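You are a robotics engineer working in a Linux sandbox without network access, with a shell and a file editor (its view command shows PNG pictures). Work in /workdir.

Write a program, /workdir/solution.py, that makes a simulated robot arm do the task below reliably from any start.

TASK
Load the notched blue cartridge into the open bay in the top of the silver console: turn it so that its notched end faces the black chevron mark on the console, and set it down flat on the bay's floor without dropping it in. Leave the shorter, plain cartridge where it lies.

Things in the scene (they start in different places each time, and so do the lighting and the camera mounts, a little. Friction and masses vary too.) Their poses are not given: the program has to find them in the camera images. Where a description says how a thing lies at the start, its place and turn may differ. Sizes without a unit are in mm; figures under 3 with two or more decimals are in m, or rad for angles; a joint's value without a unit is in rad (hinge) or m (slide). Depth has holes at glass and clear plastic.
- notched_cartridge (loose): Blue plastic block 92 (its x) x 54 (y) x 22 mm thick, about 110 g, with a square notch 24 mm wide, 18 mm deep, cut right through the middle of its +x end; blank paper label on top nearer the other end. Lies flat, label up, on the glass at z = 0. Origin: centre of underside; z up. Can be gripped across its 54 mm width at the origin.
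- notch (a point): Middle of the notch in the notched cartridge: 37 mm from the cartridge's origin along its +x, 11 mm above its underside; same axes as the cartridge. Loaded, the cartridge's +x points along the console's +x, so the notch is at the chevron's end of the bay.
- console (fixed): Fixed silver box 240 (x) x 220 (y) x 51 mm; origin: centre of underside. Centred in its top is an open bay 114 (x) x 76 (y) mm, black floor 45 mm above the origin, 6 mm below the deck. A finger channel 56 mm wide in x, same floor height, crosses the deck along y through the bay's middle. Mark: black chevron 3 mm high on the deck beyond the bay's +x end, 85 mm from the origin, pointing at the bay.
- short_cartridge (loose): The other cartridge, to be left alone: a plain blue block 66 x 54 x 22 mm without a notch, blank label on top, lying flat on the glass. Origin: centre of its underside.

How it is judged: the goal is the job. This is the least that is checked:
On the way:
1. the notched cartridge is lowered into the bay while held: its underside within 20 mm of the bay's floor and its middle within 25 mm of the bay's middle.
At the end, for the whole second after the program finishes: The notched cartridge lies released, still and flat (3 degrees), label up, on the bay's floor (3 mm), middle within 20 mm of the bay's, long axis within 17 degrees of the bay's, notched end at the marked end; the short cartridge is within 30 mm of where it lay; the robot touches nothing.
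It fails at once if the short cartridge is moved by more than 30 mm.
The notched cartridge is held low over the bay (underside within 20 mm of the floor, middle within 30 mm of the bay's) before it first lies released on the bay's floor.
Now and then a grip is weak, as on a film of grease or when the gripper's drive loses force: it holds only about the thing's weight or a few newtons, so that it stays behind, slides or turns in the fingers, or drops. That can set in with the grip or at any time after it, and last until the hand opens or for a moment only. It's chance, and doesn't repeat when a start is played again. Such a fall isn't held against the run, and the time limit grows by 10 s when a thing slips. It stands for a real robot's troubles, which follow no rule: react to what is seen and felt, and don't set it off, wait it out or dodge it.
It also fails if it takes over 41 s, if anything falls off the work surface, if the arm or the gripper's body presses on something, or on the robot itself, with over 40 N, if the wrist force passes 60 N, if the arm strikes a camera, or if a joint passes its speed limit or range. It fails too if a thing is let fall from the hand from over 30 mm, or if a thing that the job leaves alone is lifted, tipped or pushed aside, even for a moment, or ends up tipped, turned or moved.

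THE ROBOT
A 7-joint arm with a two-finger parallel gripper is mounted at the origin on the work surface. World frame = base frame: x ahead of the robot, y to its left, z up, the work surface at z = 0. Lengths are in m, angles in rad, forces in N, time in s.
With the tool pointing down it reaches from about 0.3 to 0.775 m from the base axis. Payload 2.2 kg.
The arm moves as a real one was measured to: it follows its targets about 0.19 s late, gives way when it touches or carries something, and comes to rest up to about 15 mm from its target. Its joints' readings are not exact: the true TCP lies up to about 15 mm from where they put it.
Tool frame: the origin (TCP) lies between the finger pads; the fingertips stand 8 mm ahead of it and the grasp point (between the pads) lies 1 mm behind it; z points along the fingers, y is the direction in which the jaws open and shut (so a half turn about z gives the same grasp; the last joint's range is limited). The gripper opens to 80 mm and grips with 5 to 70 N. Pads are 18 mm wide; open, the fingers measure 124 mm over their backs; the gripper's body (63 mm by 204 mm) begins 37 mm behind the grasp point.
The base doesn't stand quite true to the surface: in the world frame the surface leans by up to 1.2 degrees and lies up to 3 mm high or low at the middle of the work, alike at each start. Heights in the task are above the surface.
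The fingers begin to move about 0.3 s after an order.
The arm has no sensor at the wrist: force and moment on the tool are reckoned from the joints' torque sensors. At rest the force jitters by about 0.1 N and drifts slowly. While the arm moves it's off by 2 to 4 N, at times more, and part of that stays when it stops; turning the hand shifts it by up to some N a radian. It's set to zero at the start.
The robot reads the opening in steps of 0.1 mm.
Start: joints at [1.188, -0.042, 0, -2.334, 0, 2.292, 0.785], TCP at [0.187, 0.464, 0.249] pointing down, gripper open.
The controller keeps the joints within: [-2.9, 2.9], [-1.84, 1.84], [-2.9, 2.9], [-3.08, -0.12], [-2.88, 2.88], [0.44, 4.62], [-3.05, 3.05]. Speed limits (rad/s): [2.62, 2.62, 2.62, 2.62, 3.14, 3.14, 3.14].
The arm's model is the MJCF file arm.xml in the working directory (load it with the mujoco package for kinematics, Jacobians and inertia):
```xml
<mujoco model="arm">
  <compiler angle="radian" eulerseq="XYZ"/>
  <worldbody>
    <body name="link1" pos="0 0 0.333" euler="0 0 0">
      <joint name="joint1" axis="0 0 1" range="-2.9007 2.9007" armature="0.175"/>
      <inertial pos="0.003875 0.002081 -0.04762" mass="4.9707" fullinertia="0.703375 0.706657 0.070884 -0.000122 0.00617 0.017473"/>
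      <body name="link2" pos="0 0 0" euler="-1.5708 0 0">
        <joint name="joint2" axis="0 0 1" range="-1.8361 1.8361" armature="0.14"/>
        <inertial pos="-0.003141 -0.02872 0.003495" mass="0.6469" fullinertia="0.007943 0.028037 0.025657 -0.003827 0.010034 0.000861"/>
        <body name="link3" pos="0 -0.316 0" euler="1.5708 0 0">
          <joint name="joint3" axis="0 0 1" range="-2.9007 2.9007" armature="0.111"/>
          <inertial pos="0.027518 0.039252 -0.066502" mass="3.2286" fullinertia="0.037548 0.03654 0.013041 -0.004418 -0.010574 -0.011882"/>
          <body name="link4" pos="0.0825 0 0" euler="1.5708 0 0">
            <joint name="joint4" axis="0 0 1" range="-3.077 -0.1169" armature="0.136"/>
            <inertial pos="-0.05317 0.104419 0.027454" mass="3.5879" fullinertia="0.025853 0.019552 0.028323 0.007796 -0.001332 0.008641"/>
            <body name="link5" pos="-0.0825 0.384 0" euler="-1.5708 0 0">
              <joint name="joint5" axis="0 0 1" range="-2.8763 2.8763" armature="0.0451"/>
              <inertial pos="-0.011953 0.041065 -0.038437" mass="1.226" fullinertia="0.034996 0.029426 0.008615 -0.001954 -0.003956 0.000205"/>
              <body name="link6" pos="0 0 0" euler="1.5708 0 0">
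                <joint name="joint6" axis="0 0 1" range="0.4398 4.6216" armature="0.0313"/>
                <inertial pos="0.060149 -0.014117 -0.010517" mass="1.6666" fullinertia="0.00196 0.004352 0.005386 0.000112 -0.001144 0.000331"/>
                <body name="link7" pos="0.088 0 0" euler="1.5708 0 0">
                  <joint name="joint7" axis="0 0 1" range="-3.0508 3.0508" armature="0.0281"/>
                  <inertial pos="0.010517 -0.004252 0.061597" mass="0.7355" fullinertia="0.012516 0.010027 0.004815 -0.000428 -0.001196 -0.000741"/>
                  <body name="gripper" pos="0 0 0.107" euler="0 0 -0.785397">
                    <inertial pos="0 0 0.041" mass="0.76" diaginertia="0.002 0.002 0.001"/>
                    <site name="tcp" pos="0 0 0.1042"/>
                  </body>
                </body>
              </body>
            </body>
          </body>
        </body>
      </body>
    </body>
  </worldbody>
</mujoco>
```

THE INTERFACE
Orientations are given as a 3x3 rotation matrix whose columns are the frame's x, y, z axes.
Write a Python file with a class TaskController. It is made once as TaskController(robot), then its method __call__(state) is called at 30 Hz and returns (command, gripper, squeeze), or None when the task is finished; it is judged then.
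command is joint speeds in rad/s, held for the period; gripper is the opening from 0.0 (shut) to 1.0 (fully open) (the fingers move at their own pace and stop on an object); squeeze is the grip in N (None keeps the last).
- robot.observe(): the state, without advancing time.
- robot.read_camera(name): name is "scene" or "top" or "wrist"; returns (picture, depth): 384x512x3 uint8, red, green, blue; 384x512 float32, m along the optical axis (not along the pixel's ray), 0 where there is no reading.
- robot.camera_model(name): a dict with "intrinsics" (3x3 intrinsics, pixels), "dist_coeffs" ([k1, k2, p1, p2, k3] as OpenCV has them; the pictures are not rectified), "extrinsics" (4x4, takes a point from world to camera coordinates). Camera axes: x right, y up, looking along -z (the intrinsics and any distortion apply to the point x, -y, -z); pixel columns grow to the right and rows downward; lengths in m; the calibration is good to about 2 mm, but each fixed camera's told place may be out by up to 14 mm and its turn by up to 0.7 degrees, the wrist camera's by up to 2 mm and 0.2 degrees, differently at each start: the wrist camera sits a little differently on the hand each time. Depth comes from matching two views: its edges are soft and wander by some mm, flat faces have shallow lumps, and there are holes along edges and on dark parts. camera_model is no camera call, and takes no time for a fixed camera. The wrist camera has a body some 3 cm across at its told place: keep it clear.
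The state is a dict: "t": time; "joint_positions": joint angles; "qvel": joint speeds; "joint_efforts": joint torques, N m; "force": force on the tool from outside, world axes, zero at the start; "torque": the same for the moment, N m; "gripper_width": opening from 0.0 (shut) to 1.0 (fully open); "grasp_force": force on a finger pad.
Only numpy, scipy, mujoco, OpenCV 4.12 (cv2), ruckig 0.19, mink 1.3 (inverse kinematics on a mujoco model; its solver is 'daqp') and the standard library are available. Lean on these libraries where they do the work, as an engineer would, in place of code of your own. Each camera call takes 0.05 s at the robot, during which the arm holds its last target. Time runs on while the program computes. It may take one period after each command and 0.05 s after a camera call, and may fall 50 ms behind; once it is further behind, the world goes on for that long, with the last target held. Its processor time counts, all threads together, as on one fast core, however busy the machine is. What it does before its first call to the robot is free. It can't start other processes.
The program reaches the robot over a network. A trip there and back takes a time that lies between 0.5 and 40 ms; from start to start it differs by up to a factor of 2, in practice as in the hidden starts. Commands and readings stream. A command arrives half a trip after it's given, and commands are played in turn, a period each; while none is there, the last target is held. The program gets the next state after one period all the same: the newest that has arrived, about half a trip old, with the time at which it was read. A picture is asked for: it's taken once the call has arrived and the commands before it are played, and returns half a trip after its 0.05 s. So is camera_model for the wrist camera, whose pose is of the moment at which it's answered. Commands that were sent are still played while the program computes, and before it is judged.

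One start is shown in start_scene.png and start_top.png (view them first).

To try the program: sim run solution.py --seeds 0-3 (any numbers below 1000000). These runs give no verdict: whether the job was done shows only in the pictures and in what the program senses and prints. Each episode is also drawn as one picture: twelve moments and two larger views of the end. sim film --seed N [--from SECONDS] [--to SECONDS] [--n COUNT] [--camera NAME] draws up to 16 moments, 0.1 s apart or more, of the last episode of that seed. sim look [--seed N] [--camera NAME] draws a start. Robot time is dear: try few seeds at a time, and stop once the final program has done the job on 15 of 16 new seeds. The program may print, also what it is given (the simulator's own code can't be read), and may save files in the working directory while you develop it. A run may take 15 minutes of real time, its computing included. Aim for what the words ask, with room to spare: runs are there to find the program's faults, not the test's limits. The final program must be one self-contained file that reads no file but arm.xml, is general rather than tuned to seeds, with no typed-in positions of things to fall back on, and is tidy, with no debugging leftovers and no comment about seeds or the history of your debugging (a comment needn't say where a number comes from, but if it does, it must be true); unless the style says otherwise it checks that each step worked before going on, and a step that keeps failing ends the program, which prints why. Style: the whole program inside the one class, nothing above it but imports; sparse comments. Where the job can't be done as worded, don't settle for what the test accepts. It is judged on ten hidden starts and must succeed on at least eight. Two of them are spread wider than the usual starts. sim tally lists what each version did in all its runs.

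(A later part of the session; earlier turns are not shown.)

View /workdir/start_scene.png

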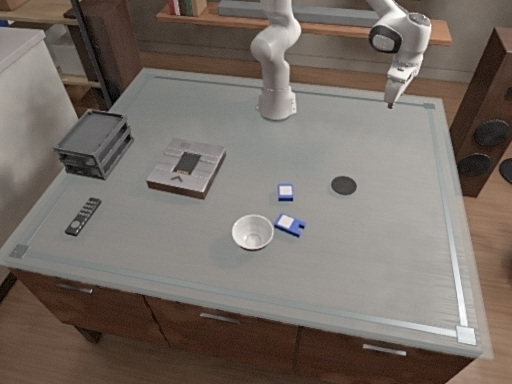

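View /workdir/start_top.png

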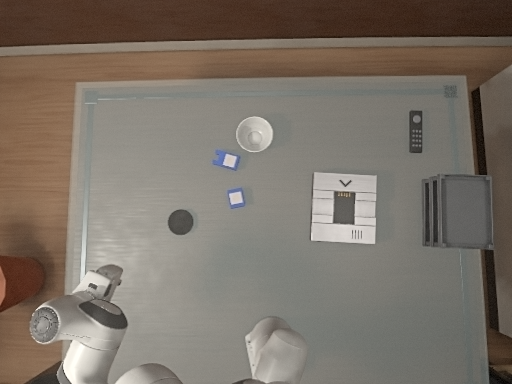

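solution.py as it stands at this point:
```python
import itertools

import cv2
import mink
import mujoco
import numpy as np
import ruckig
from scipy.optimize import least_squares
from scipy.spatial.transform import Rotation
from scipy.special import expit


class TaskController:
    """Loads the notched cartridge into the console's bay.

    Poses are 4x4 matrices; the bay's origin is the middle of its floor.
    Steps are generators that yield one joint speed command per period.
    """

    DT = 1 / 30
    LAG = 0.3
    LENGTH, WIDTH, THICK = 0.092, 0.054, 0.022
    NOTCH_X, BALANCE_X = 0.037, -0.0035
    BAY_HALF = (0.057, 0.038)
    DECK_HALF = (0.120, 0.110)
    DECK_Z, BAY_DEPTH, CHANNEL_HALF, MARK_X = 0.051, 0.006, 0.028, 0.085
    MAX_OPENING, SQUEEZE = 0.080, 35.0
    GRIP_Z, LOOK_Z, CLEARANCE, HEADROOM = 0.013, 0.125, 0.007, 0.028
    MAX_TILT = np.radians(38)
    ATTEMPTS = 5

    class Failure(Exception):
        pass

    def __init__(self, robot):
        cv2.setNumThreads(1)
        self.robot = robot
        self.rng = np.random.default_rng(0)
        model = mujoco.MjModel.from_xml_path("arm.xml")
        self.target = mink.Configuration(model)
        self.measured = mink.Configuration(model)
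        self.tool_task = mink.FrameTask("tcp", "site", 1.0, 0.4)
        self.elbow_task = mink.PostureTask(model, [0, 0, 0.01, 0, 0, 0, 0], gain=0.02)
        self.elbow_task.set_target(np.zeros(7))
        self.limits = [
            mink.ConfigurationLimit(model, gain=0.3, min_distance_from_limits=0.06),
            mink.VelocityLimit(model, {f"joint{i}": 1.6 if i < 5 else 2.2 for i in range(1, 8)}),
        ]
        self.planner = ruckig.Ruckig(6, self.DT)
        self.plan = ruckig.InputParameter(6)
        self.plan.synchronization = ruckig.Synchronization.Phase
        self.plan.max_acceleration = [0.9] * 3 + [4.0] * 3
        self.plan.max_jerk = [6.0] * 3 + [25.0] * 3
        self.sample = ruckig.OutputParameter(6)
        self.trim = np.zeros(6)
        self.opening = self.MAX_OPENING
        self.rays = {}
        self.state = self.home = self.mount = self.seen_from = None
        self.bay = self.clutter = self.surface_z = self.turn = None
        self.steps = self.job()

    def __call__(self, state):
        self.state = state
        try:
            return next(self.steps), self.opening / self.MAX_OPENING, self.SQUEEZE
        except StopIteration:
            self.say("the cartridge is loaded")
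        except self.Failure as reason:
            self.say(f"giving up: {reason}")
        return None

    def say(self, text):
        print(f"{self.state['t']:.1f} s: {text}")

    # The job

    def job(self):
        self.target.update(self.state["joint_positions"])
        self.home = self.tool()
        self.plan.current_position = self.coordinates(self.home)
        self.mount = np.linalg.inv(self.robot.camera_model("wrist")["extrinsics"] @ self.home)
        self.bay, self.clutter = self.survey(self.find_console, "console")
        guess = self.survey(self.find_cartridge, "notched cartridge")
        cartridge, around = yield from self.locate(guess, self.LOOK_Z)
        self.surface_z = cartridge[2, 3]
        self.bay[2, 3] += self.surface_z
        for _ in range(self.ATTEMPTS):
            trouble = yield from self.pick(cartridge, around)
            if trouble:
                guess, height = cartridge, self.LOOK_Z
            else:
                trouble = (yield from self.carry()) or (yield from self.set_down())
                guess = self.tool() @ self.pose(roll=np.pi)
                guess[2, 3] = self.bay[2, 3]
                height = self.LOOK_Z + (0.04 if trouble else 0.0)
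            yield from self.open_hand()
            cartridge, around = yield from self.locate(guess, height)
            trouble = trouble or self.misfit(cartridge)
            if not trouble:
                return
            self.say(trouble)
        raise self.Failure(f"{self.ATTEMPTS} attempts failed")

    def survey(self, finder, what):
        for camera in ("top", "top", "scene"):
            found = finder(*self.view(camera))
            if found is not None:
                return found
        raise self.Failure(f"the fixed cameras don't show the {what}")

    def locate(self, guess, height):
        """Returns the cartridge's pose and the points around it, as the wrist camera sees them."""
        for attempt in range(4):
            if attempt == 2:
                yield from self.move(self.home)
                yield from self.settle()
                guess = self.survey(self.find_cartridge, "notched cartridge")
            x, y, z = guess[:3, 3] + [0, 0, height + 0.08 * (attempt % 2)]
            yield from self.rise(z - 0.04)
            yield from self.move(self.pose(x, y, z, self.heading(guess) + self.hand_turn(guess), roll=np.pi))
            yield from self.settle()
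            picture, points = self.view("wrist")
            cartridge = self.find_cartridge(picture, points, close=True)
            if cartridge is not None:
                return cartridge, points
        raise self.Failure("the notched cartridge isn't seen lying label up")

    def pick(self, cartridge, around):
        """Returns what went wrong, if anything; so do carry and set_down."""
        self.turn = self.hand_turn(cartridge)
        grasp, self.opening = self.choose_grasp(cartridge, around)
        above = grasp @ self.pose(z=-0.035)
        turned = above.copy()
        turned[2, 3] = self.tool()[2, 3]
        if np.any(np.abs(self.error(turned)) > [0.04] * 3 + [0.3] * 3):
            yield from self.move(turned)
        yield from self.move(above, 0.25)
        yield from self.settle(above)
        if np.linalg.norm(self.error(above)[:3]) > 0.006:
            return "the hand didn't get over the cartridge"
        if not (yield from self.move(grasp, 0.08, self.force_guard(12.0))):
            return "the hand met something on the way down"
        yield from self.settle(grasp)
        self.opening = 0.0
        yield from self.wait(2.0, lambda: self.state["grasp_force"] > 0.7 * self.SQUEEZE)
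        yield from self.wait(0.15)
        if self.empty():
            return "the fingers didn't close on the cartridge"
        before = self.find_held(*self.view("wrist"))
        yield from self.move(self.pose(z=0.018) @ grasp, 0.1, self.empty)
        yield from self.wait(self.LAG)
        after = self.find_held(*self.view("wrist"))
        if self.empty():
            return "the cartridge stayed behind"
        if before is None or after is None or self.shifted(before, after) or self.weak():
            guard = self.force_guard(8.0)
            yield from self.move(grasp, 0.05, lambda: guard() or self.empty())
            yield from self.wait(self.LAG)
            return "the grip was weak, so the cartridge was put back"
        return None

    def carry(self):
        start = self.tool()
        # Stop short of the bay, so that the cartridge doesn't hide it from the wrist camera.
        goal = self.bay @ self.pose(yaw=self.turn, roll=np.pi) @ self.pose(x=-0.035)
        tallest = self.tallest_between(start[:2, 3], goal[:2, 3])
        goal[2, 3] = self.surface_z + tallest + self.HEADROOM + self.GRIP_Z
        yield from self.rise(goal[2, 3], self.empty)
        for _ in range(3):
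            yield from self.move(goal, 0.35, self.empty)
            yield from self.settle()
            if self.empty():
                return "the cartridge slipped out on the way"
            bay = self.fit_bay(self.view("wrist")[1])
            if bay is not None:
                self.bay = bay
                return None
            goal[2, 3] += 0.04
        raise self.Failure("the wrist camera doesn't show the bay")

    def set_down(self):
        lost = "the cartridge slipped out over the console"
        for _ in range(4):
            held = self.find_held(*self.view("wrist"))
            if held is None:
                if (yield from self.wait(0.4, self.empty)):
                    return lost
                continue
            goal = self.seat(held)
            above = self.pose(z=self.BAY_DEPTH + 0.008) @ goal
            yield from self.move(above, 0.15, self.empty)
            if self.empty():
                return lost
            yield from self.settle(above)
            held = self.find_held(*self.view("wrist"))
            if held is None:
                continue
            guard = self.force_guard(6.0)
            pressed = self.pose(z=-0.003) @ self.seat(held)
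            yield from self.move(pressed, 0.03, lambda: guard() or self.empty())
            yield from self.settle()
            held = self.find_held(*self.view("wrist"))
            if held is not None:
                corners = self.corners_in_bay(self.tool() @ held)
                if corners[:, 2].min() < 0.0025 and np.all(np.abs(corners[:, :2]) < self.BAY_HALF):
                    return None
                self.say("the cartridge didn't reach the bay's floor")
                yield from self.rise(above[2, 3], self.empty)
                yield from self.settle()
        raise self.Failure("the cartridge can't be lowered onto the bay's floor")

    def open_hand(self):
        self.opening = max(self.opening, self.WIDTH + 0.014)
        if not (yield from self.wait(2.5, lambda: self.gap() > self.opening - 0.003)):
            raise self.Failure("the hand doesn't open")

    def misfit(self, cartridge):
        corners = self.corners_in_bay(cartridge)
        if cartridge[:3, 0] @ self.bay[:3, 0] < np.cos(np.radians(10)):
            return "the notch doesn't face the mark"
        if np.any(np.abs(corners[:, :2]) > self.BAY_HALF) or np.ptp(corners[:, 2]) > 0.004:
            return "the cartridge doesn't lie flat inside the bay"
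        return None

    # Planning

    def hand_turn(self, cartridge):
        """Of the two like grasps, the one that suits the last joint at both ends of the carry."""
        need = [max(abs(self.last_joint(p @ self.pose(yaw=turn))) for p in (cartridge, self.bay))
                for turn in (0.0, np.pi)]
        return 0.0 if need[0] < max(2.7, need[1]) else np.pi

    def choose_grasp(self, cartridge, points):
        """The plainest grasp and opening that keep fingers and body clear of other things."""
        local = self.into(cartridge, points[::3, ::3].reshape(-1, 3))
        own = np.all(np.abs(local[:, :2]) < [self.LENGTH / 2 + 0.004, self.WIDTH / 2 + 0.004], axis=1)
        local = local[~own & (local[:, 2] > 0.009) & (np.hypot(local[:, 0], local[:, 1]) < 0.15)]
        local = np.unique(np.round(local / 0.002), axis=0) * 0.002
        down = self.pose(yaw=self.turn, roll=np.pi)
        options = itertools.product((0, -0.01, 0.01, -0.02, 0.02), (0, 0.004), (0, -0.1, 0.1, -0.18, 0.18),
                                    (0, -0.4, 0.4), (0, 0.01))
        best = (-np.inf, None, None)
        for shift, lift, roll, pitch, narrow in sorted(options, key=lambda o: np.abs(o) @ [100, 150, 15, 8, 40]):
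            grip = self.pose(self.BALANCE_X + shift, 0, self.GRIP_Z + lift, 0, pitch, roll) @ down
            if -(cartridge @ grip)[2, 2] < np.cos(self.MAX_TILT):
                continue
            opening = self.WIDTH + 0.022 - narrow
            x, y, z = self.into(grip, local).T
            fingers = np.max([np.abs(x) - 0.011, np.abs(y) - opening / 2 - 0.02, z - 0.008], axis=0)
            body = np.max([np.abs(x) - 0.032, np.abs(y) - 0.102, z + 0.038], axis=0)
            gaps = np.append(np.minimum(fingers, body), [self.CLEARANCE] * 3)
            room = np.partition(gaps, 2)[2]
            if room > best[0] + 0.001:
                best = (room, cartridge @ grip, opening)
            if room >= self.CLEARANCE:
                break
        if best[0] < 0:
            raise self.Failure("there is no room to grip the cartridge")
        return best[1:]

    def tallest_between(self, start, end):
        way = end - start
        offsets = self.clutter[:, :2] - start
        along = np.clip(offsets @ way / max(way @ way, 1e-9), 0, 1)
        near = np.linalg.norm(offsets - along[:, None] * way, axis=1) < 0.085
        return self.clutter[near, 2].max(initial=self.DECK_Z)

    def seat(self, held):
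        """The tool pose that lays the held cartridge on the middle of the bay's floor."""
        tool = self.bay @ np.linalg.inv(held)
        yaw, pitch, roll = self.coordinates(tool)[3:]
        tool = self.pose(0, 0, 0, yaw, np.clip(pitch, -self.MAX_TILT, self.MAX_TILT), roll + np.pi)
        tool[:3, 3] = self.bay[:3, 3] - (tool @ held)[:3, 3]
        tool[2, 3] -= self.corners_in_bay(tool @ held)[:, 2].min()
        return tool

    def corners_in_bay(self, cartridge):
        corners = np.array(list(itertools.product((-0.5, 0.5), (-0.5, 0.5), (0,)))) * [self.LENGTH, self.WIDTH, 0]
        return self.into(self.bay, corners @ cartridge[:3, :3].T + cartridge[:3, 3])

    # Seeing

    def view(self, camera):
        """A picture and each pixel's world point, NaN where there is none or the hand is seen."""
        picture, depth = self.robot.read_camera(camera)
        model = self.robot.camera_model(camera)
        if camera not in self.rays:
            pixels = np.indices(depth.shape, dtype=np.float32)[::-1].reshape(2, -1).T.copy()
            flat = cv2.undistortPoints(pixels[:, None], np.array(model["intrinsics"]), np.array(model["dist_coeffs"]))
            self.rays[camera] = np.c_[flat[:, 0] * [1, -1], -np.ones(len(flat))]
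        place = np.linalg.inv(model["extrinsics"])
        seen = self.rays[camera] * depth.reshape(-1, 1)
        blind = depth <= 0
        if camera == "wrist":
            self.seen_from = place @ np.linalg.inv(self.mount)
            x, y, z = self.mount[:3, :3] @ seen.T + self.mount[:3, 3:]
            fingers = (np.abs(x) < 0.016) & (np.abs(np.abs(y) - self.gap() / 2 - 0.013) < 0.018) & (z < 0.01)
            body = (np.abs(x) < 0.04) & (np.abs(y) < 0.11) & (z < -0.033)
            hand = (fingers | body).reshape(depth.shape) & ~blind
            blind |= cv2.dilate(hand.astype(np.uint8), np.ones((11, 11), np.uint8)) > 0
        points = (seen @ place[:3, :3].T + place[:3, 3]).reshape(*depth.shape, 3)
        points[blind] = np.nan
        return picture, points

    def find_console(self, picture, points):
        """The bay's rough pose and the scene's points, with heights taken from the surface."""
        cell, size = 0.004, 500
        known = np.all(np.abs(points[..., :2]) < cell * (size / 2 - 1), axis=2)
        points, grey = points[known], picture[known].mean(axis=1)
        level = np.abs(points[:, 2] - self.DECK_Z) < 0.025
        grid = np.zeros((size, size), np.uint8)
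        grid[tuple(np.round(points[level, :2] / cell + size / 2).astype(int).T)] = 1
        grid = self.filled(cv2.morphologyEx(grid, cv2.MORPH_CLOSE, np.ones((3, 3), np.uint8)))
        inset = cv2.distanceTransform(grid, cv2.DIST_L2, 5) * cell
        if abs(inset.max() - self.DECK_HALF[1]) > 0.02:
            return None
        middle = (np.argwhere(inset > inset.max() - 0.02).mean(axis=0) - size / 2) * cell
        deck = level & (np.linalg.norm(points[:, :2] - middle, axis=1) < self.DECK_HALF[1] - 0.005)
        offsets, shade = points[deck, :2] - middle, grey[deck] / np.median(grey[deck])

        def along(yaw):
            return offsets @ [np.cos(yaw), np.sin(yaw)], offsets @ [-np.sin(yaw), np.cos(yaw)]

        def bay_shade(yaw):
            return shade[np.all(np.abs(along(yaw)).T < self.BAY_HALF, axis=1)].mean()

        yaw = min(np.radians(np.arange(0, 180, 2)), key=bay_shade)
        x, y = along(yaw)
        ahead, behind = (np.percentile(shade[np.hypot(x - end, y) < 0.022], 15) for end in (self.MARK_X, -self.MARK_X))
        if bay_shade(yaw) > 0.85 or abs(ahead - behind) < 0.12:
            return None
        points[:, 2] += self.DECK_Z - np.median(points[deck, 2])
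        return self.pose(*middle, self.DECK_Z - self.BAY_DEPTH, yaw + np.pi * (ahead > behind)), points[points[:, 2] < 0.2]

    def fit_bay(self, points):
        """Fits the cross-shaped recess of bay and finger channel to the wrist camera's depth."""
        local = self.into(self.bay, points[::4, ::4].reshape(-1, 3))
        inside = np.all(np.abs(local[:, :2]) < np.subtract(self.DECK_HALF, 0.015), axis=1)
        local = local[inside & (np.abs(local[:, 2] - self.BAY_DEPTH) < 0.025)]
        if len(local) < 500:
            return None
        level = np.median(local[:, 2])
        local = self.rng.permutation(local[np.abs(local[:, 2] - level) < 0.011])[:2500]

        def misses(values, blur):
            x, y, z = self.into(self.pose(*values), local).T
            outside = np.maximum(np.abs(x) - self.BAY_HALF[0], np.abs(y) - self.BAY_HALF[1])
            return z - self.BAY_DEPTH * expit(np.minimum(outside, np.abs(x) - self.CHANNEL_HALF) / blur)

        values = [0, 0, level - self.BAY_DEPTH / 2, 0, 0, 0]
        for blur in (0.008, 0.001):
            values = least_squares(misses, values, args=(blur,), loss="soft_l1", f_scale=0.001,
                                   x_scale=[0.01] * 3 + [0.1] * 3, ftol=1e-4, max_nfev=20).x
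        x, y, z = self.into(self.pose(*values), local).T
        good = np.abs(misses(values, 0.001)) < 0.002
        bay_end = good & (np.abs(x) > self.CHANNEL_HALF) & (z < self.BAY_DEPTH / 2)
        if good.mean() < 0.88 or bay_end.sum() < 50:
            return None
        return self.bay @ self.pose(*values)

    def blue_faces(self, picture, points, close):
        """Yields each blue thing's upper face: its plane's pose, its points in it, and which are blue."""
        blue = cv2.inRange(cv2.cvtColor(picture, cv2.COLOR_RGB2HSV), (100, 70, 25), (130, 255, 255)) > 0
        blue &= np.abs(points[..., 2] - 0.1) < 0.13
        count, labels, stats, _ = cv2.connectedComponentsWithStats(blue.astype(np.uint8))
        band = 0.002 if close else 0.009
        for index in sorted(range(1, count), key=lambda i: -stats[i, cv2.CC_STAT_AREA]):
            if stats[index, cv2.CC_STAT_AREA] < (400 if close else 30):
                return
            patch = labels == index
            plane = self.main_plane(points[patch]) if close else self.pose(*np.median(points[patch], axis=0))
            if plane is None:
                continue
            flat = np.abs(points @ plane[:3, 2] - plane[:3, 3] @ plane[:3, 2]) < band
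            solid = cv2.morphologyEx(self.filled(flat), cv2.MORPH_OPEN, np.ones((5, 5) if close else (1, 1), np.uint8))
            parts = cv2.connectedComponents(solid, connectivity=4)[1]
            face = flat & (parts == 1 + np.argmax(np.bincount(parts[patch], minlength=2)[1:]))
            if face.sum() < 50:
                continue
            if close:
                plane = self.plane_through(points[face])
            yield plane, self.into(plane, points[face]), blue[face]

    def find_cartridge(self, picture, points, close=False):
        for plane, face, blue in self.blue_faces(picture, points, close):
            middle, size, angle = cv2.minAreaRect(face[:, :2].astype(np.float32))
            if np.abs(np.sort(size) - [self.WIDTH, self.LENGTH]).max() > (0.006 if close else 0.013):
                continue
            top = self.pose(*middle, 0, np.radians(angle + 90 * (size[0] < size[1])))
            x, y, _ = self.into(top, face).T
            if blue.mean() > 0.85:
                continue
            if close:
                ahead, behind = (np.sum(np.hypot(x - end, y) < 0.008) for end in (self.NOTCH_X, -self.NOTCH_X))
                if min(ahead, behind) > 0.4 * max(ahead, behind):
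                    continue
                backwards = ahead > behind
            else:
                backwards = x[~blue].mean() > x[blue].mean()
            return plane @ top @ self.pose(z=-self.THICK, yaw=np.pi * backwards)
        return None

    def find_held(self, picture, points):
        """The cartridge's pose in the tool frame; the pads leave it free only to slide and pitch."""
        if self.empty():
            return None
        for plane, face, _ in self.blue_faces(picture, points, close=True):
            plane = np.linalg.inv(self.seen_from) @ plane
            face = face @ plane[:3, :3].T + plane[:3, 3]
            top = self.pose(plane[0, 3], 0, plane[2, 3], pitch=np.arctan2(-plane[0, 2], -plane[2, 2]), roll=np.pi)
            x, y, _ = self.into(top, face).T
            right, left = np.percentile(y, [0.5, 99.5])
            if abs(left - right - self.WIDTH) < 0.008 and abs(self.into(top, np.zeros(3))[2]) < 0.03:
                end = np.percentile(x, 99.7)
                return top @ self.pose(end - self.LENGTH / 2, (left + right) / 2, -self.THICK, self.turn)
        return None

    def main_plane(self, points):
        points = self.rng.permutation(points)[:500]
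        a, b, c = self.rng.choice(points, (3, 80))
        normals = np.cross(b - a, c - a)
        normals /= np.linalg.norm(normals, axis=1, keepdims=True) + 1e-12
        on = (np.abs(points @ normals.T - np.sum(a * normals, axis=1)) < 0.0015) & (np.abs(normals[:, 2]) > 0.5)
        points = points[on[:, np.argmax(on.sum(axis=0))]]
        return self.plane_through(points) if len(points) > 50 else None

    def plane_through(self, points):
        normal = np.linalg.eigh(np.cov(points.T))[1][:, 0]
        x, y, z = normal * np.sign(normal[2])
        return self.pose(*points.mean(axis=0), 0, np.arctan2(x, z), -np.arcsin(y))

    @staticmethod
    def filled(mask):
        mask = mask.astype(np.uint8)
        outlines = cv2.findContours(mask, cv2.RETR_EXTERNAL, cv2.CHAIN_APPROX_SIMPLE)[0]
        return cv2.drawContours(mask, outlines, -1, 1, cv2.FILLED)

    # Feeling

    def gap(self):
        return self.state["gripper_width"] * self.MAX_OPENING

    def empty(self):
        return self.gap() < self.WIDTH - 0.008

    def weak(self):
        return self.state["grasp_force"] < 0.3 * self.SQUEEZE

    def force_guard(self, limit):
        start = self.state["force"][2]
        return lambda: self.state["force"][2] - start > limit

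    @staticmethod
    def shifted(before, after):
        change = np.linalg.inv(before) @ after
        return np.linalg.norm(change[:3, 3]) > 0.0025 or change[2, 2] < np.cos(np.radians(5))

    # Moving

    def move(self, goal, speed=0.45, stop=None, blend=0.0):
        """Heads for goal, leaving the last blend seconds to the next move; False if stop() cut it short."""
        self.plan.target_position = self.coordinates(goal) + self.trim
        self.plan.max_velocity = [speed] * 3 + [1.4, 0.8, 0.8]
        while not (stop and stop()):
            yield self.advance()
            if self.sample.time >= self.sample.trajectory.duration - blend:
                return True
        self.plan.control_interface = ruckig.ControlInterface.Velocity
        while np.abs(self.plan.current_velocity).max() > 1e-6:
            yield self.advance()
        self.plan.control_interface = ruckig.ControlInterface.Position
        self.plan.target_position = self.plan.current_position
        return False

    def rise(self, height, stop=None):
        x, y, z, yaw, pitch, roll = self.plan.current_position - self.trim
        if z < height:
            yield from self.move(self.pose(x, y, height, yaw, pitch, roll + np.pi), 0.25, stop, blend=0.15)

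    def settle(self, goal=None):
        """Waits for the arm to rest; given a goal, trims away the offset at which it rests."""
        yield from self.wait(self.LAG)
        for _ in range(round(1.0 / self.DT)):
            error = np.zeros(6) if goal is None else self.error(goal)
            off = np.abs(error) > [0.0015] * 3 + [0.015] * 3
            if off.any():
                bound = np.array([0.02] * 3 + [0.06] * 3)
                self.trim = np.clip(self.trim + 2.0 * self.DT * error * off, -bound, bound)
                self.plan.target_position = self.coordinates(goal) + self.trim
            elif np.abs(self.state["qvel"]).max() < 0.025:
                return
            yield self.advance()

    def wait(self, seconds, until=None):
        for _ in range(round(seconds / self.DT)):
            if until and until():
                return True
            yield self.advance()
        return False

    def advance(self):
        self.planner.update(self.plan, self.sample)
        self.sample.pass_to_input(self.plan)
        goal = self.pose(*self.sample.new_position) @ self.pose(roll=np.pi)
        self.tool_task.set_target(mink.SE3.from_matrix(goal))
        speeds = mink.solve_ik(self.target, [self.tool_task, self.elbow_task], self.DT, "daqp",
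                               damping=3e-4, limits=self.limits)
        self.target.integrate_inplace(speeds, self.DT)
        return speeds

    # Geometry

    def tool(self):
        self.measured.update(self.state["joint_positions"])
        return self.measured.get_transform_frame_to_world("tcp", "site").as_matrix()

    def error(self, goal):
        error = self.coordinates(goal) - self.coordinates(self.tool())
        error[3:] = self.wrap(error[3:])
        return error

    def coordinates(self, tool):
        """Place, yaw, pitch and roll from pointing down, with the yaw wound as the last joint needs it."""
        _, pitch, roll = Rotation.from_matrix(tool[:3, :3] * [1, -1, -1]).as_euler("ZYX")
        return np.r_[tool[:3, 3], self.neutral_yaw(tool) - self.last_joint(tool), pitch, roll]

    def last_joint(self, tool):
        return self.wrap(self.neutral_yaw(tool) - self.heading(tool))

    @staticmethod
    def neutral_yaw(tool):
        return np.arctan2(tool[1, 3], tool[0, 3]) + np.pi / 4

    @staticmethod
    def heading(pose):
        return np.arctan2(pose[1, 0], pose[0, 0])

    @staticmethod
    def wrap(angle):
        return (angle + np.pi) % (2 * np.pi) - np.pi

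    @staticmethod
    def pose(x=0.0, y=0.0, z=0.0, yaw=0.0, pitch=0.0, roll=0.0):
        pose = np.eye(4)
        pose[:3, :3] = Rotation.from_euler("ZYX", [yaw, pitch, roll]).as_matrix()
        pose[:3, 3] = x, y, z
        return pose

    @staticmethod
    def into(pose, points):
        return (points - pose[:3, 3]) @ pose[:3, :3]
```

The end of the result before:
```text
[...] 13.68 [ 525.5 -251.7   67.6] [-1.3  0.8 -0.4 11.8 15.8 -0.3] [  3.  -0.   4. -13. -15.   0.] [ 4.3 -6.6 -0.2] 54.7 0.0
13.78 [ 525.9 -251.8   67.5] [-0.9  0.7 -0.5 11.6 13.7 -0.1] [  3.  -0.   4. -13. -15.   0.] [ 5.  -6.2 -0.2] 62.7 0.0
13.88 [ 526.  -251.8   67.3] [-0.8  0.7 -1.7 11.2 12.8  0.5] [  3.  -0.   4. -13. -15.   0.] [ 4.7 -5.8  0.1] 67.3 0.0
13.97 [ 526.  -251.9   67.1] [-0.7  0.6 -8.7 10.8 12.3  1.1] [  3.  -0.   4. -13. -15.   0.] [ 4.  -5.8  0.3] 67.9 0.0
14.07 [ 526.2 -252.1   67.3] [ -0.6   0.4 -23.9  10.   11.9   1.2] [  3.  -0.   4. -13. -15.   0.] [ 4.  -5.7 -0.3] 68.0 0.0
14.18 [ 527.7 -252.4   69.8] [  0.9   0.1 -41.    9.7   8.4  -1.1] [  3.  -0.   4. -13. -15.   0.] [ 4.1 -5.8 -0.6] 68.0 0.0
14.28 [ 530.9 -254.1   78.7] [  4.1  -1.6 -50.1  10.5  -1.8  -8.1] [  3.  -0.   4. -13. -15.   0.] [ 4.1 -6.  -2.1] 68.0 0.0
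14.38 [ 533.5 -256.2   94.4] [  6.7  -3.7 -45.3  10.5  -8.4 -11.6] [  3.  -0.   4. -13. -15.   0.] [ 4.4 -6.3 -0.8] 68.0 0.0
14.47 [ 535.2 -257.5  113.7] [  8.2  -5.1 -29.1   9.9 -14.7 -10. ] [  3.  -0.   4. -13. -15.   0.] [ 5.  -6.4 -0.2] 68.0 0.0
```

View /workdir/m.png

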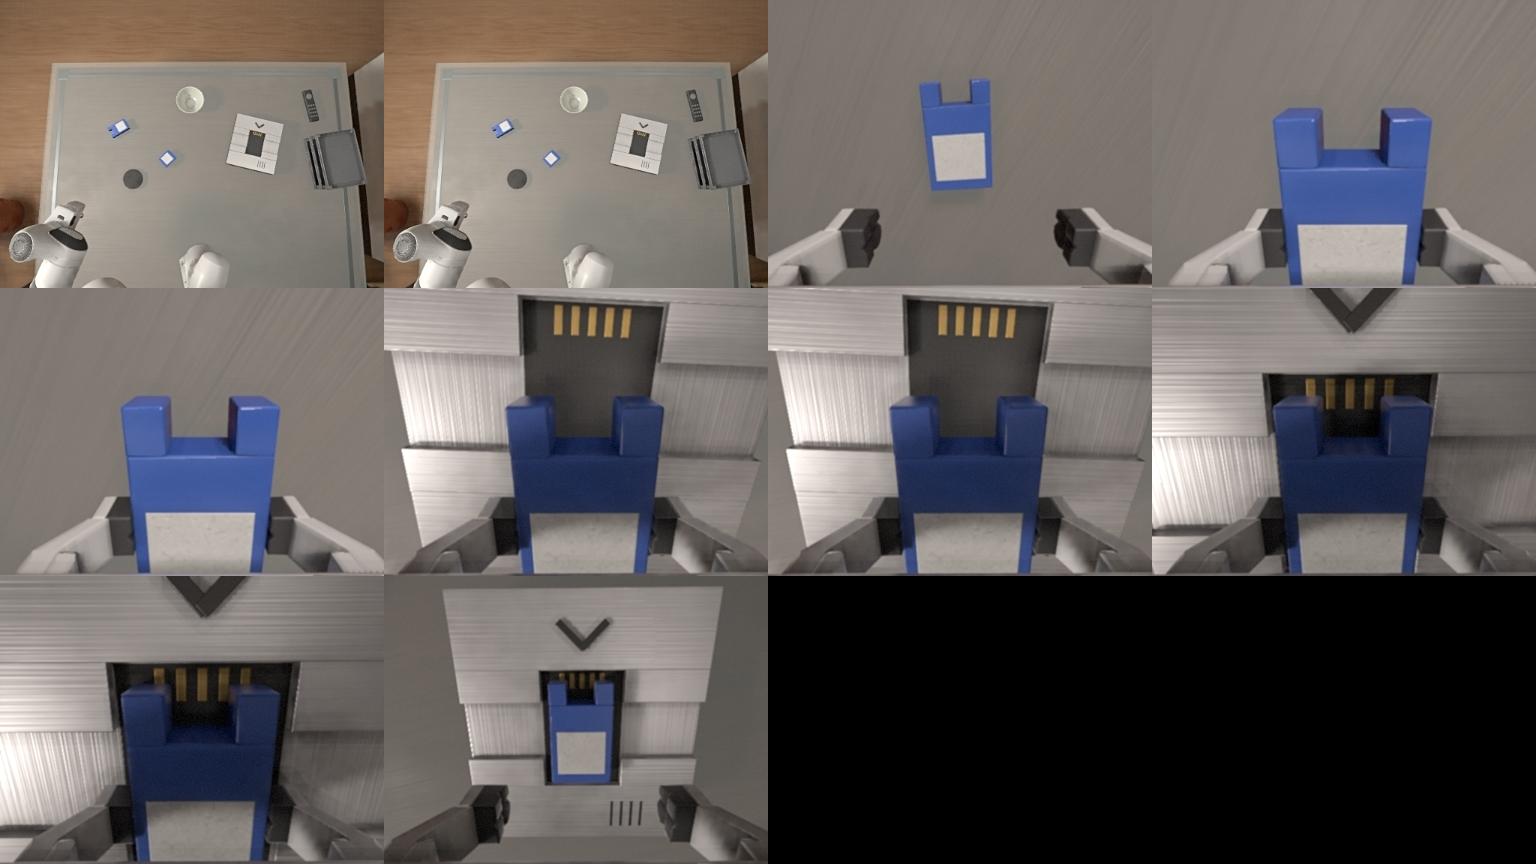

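```bash
cd /workdir; cat > ed.py <<'E'
def edit(*pairs):
    s=open('solution.py').read()
    for a,b in pairs:
        assert s.count(a)==1,a
        s=s.replace(a,b)
    open('solution.py','w').write(s)
E
python - <<'E'
from ed import edit
s=open('solution.py').read()
edit(("0.007, 0.028\n","0.007, 0.035\n"),
(s[s.index("        for attempt in range(4):"):s.index("    def pick(")],
'''        misses = 0
        for looks_left in range(5, -1, -1):
            x, y, z = guess[:3, 3] + [0, 0, height + 0.08 * (misses % 2)]
            yield from self.rise(z - 0.04)
            self.opening = self.MAX_OPENING
            yield from self.move(self.pose(x, y, z, self.heading(guess) + self.hand_turn(guess), roll=np.pi))
            yield from self.settle()
            picture, points = self.view("wrist")
            cartridge = self.find_cartridge(picture, points, close=True)
            if cartridge is not None:
                aside = np.linalg.norm(cartridge[:2, 3] - [x, y])
                askew = abs(self.wrap(self.heading(cartridge) + self.hand_turn(cartridge) - self.heading(self.tool())))
                if (aside < 0.045 and askew < 0.4) or not looks_left:
                    return cartridge, points
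                guess, height, misses = cartridge, self.LOOK_Z, 0
                continue
            misses += 1
            if misses == 2:
                yield from self.move(self.home)
                yield from self.settle()
                guess, height = self.survey(self.find_cartridge, "notched cartridge lying label up"), self.LOOK_Z
        raise self.Failure("the wrist camera doesn't show the notched cartridge lying label up")

'''),
(s[s.index("        turned = above.copy()"):s.index("        yield from self.move(above, 0.25)")],""),
("self.pose(z=0.018) @ grasp","self.pose(z=0.022) @ grasp"),
('''        after = self.find_held(*self.view("wrist"))
''','''        self.held = self.find_held(*self.view("wrist"))
'''),
("after is None or self.shifted(before, after) or","self.held is None or self.shifted(before, self.held) or"),
(s[s.index("        start = self.tool()\n"):s.index("        yield from self.rise(goal[2, 3], self.empty)")],
'''        goal = self.seat(self.held)
        # Stop short of the bay, so that the cartridge doesn't hide it from the wrist camera.
        goal[:2, 3] -= 0.03 * goal[:2, 0]
        tallest = self.tallest_between(self.tool()[:2, 3], goal[:2, 3])
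        goal[2, 3] += tallest - self.DECK_Z + self.BAY_DEPTH + self.HEADROOM
'''),
('''        self.surface_z = cartridge[2, 3]
        self.bay[2, 3] += self.surface_z
''','''        # The cartridge's underside tells how high the surface lies by the arm's own readings.
        self.bay[2, 3] += cartridge[2, 3]
'''),
("self.clutter = self.surface_z = self.turn = None","self.clutter = self.turn = self.held = self.last_grip = None"),
('''        self.state = state
        try''','''        self.state = state
        if self.opening == 0 and not self.empty():
            self.last_grip = self.tool()
        try'''),
("guess = self.tool() @ self.pose(roll=np.pi)","guess = self.last_grip @ self.held"),
("self.pose(z=-0.003) @ self.seat","self.pose(z=-0.006) @ self.seat"),
('''        x, y, z, yaw, pitch, roll = self.plan.current_position - self.trim
''','''        self.trim = np.zeros(6)
        x, y, z, yaw, pitch, roll = self.plan.current_position
'''),
("self.BAY_DEPTH + 0.008) @ goal","self.BAY_DEPTH + 0.010) @ goal"),
("[0.0015] * 3 + [0.015] * 3","[0.002] * 3 + [0.02] * 3"),
)
E
cat solution.py tail.py > dev.py; sim run dev.py --seeds 2-7 | cut -c1-150
```

```text
seed 2: ran (16.26 s)
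  peaks (forces smoothed over 0.04 s; joint_speed as a share of its limit): {'wrist_N': 6.6, 'joint_speed': 0.37}
  printed:
    0.0 s:   cart [638.6, 253.0, 11.3, 42.2, 0.0, 0.0] in bay [-7.0, 437.3, -33.7, 54.2, 0.0, 0.0]
    2.1 s:   cart [632.4, 252.0, 7.9, 42.6, -1.0, 0.3] in bay [-12.9, 435.1, -37.1, 54.6, -1.0, 0.1]
    2.1 s:   grasp [-3.5, -0.0, 13.0, -0.0, 0.0, -0.0] 0.076
    6.4 s:   held [4.7, -0.2, 13.3, 0.0, -0.0, -0.0] in bay [-12.7, 435.1, -45.0, 54.1, -1.1, 0.6] gf 35
    7.3 s:   held [4.6, -0.2, 13.3, -0.0, -0.1, -0.0] in bay [-6.4, 440.1, -31.3, 54.1, -2.1, -0.3] gf 35
    10.1 s:   bay [550.0, -181.2, 52.9, -11.0, -0.9, 0.6] was [554.5, -176.3, 52.9, -12.0, 0.0, 0.0]
    10.1 s:   held [4.7, -0.3, 13.2, -0.0, -0.0, -0.0] in bay [-20.8, 1.0, 47.3, 0.1, 2.4, 0.4] gf 35
    11.5 s:   held [4.7, -0.2, 13.2, 0.0, -0.0, -0.0] in bay [-1.9, 0.2, 15.9, -0.3, 0.9, 0.7] gf 35
    12.7 s:   held [4.7, -0.3, 13.2, -0.0, -0.2, -0.0] in bay [-0.4, 0.8, 0.3, -0.3, 0.6, 0.5] gf 35
    14.9 s:   cart [549.6, -182.0, 53.2, -11.0, -0.8, 0.7] in bay [-0.2, -0.8, 0.3, 0.0, 0.1, 0.1]
    14.9 s: the cartridge is loaded
    /workdir/d/r_88173696.pkl
seed 3: ran (26.09 s)
  peaks (forces smoothed over 0.04 s; joint_speed as a share of its limit): {'wrist_N': 5.16, 'joint_speed': 0.37}
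  printed:
    0.0 s:   cart [647.1, 172.4, 2.9, 58.2, 0.0, 0.0] in bay [85.5, 521.9, -42.1, 58.2, 0.0, 0.0]
    2.1 s:   cart [653.0, 183.8, 9.8, 58.9, -0.8, 0.5] in bay [91.3, 533.3, -35.2, 58.9, -0.8, 0.5]
    2.1 s:   grasp [-3.5, -0.0, 17.0, -0.0, 0.0, -10.3] 0.076
    6.8 s:   held [4.8, 0.9, 16.8, 0.0, -0.1, -0.0] in bay [95.4, 531.6, -44.9, 59.2, -9.1, 5.7] gf 35
    7.6 s:   held [4.7, 0.9, 16.8, 0.0, -0.1, -0.0] in bay [102.7, 533.8, -31.5, 59.4, -10.3, 5.5] gf 34
    10.8 s:   bay [566.5, -341.0, 56.3, 3.1, -0.9, 0.6] was [561.7, -349.5, 54.8, 0.0, 0.0, 0.0]
    10.8 s:   held [4.7, 1.1, 16.8, -0.0, -0.1, -0.0] in bay [-37.1, -9.8, 50.0, -2.1, 0.9, 0.7] gf 34
    12.3 s:   held [4.6, 1.0, 16.8, -0.0, -0.1, -0.0] in bay [-1.1, 1.0, 15.0, 0.2, 0.7, 0.2] gf 34
    13.6 s:   held [4.5, 1.0, 16.8, -0.0, 0.5, -0.0] in bay [0.8, 0.7, 4.5, 0.1, 0.6, 0.1] gf 35
    13.6 s: the cartridge didn't reach the bay's floor
    14.3 s:   held [4.8, 1.0, 16.8, -0.0, -0.1, -0.0] in bay [4.9, -0.9, 8.3, 0.1, -0.5, 0.3] gf 34
    15.9 s:   held [4.7, 1.0, 16.8, 0.0, -0.1, -0.0] in bay [2.0, -1.7, 16.0, 0.5, -0.4, 0.6] gf 34
    17.2 s:   held [4.6, 1.0, 16.8, 0.0, 0.2, -0.0] in bay [-5.3, 5.4, 5.0, 0.5, 0.6, -0.6] gf 35
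    17.2 s: the cartridge didn't reach the bay's floor
    17.8 s:   held [4.7, 1.0, 16.8, -0.0, -0.1, -0.0] in bay [-4.6, 3.5, 8.3, 0.5, 0.2, -0.1] gf 34
    19.5 s:   held [4.7, 1.0, 16.8, 0.0, -0.1, -0.0] in bay [2.1, -0.2, 14.0, 0.5, -0.4, 0.4] gf 34
    20.8 s:   held [4.5, 1.0, 16.8, 0.0, 0.4, -0.0] in bay [-0.2, 2.4, 5.0, 0.5, 0.5, -0.4] gf 35
    20.8 s: the cartridge didn't reach the bay's floor
    21.4 s:   held [4.7, 1.1, 16.8, 0.0, -0.1, -0.0] in bay [2.0, 0.1, 7.9, 0.5, -0.1, 0.1] gf 34
    22.9 s:   held [4.7, 1.0, 16.8, 0.0, -0.1, -0.0] in bay [3.8, -3.3, 16.1, 0.5, -0.5, 0.5] gf 34
    24.1 s:   held [4.6, 1.0, 16.8, -0.0, 0.2, -0.0] in bay [-2.6, 2.4, 5.1, 0.4, 0.6, -0.5] gf 35
    24.1 s: the cartridge didn't reach the bay's floor
    24.8 s: giving up: the cartridge can't be lowered onto the bay's floor
    /workdir/d/r_88189121.pkl
seed 4: ran (15.87 s)
  peaks (forces smoothed over 0.04 s; joint_speed as a share of its limit): {'wrist_N': 5.71, 'joint_speed': 0.32}
  printed:
    0.0 s:   cart [609.1, 196.8, -12.0, 55.6, 0.0, 0.0] in bay [-57.6, 527.5, -57.0, 69.6, 0.0, 0.0]
    2.0 s:   cart [622.9, 199.5, 6.6, 57.4, -0.9, 0.4] in bay [-44.9, 533.5, -38.4, 71.4, -0.9, 0.2]
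    2.0 s:   grasp [-3.5, 0.0, 13.0, -0.0, 0.0, -0.0] 0.076
    5.8 s:   held [5.0, -0.3, 14.0, 0.0, -0.3, -0.0] in bay [-46.5, 534.0, -45.2, 71.0, -0.9, 0.6] gf 35
    6.6 s:   held [5.1, -0.3, 14.0, -0.0, -0.3, -0.0] in bay [-40.0, 539.1, -31.9, 71.0, -1.8, -0.4] gf 35
    9.7 s:   bay [557.9, -332.9, 53.3, -11.2, -1.0, 0.6] was [537.4, -329.0, 51.6, -14.0, 0.0, 0.0]
    9.7 s:   held [4.7, -0.3, 17.7, -0.0, 0.8, -0.0] in bay [-51.9, -2.4, 46.2, -1.7, 1.8, 0.7] gf 35
    11.1 s:   held [4.7, -0.3, 17.7, 0.0, 0.9, -0.0] in bay [-1.8, -0.1, 15.2, -0.4, 0.6, 1.0] gf 35
    12.3 s:   held [4.7, -0.3, 17.7, 0.0, 0.7, -0.0] in bay [-1.7, 1.9, 0.4, -0.4, 0.7, 0.2] gf 35
    14.5 s:   cart [556.5, -332.3, 53.7, -11.6, -0.6, 0.6] in bay [-1.5, 0.3, 0.4, -0.4, 0.4, 0.1]
    14.5 s: the cartridge is loaded
    /workdir/d/r_88173991.pkl
seed 5: ran (14.14 s, 0.05 s of it while the program computed)
  peaks (forces smoothed over 0.04 s; joint_speed as a share of its limit): {'wrist_N': 6.81, 'joint_speed': 0.29}
  printed:
    0.0 s:   cart [420.5, 154.0, -7.8, 40.1, 0.0, 0.0] in bay [-149.8, 297.4, -52.8, 48.1, 0.0, 0.0]
    1.8 s:   cart [427.8, 157.0, 4.0, 41.4, -0.8, 0.3] in bay [-142.9, 301.3, -41.0, 49.4, -0.9, 0.2]
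    1.8 s:   grasp [-3.5, 0.0, 13.0, 0.0, 0.0, -0.0] 0.076
    4.7 s:   held [4.9, 0.2, 14.8, 0.0, -0.4, -0.0] in bay [-142.8, 300.6, -45.5, 49.1, -0.7, 0.5] gf 35
    5.5 s:   held [4.9, 0.2, 14.9, 0.0, -0.5, -0.0] in bay [-133.9, 304.1, -31.6, 48.8, -2.0, -0.5] gf 35
    8.1 s:   bay [536.3, -160.6, 52.2, -5.5, -1.1, 0.5] was [527.4, -161.3, 49.0, -8.0, 0.0, 0.0]
    8.1 s:   held [4.8, 0.2, 14.9, 0.0, -0.5, -0.0] in bay [-38.3, -3.5, 48.2, -1.3, 0.5, 0.7] gf 35
    9.3 s:   held [4.8, 0.2, 14.9, -0.0, -0.5, -0.0] in bay [-1.8, -0.2, 15.4, -0.3, 0.8, 0.7] gf 35
    10.6 s:   held [4.8, 0.2, 14.9, 0.0, -0.5, -0.0] in bay [-0.9, 0.7, 0.1, -0.3, 0.7, 0.4] gf 35
    12.8 s:   cart [535.9, -161.4, 52.7, -5.1, -0.8, 0.6] in bay [-0.4, -0.9, 0.5, 0.4, 0.3, 0.1]
    12.8 s: the cartridge is loaded
    /workdir/d/r_88172266.pkl
seed 6: ran (15.34 s)
  peaks (forces smoothed over 0.04 s; joint_speed as a share of its limit): {'wrist_N': 5.54, 'joint_speed': 0.4}
  printed:
    0.0 s:   cart [492.9, 209.6, -0.5, 66.4, 0.0, 0.0] in bay [-166.8, 503.2, -45.5, 68.4, 0.0, 0.0]
    1.8 s:   cart [504.0, 217.6, 7.7, 66.8, -0.9, 0.3] in bay [-156.0, 511.6, -37.3, 68.8, -0.9, 0.3]
    1.8 s:   grasp [-3.5, 0.0, 13.0, -0.0, 0.0, -0.0] 0.076
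    4.9 s:   held [4.7, 0.2, 15.2, -0.0, -0.6, -0.0] in bay [-156.5, 511.6, -45.4, 68.5, -0.8, 0.6] gf 35
    5.8 s:   held [4.8, 0.2, 15.2, -0.0, -0.7, -0.0] in bay [-149.3, 516.8, -31.8, 68.5, -2.0, -0.4] gf 35
    8.8 s:   bay [648.5, -299.0, 58.1, -3.0, -0.9, 0.6] was [642.0, -299.1, 52.7, -2.0, 0.0, 0.0]
    8.8 s:   held [4.7, 0.2, 15.3, 0.0, -0.6, -0.0] in bay [-37.4, -3.9, 44.7, 2.0, 0.7, 0.7] gf 35
    10.5 s:   held [4.7, 0.1, 15.3, -0.0, -0.6, -0.0] in bay [0.2, -1.7, 14.9, 0.8, -0.3, 0.5] gf 35
    11.8 s:   held [4.6, 0.1, 15.3, -0.0, -0.3, -0.0] in bay [-1.9, 1.4, 0.5, 0.6, 0.6, -0.7] gf 35
    14.0 s:   cart [646.4, -299.2, 58.5, -2.5, -0.6, 0.7] in bay [-2.1, -0.3, 0.4, 0.5, 0.3, 0.1]
    14.0 s: the cartridge is loaded
    /workdir/d/r_88188165.pkl
seed 7: ran (15.2 s)
  peaks (forces smoothed over 0.04 s; joint_speed as a share of its limit): {'wrist_N': 5.66, 'joint_speed': 0.46}
  printed:
    0.0 s:   cart [544.9, 225.0, -6.8, 78.8, 0.0, 0.0] in bay [-166.3, 517.7, -51.8, 86.8, 0.0, 0.0]
    1.9 s:   cart [552.4, 230.0, 7.2, 79.2, -1.0, 0.4] in bay [-159.5, 523.7, -37.8, 87.2, -1.1, 0.3]
    1.9 s:   grasp [-3.5, -0.0, 13.0, -0.0, 0.0, -0.0] 0.076
    5.1 s:   held [4.8, -1.0, 15.3, 0.0, -0.4, -0.0] in bay [-161.4, 524.0, -45.1, 86.9, -0.9, 0.6] gf 35
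    6.0 s:   held [4.8, -1.0, 15.3, -0.0, -0.4, -0.0] in bay [-154.9, 529.3, -31.5, 86.9, -2.0, -0.3] gf 35
    9.1 s:   bay [640.6, -309.3, 56.6, -7.1, -0.9, 0.7] was [637.5, -310.8, 52.2, -8.0, 0.0, 0.0]
    9.1 s:   held [4.8, -1.0, 15.3, 0.0, -0.4, -0.0] in bay [-33.7, -4.6, 46.5, 0.2, 0.7, 0.6] gf 35
    10.4 s:   held [4.9, -1.0, 15.3, -0.0, -0.4, -0.0] in bay [-1.5, -1.0, 15.1, 0.9, 0.1, 1.0] gf 35
    11.7 s:   held [4.7, -1.0, 15.3, -0.0, -0.3, -0.0] in bay [-2.1, 2.1, 0.4, 0.7, 0.7, -0.2] gf 35
    13.8 s:   cart [638.7, -308.9, 56.9, -6.6, -0.5, 0.7] in bay [-2.0, 0.2, 0.3, 0.5, 0.4, 0.1]
    13.8 s: the cartridge is loaded
    /workdir/d/r_88188616.pkl
seed 2 drawn, picture: /workdir/pics/film_12_2.png
seed 3 drawn, picture: /workdir/pics/film_12_3.png
seed 4 drawn, picture: /workdir/pics/film_12_4.png
seed 5 drawn, picture: /workdir/pics/film_12_5.png
seed 6 drawn, picture: /workdir/pics/film_12_6.png
seed 7 drawn, picture: /workdir/pics/film_12_7.png
6 run
```

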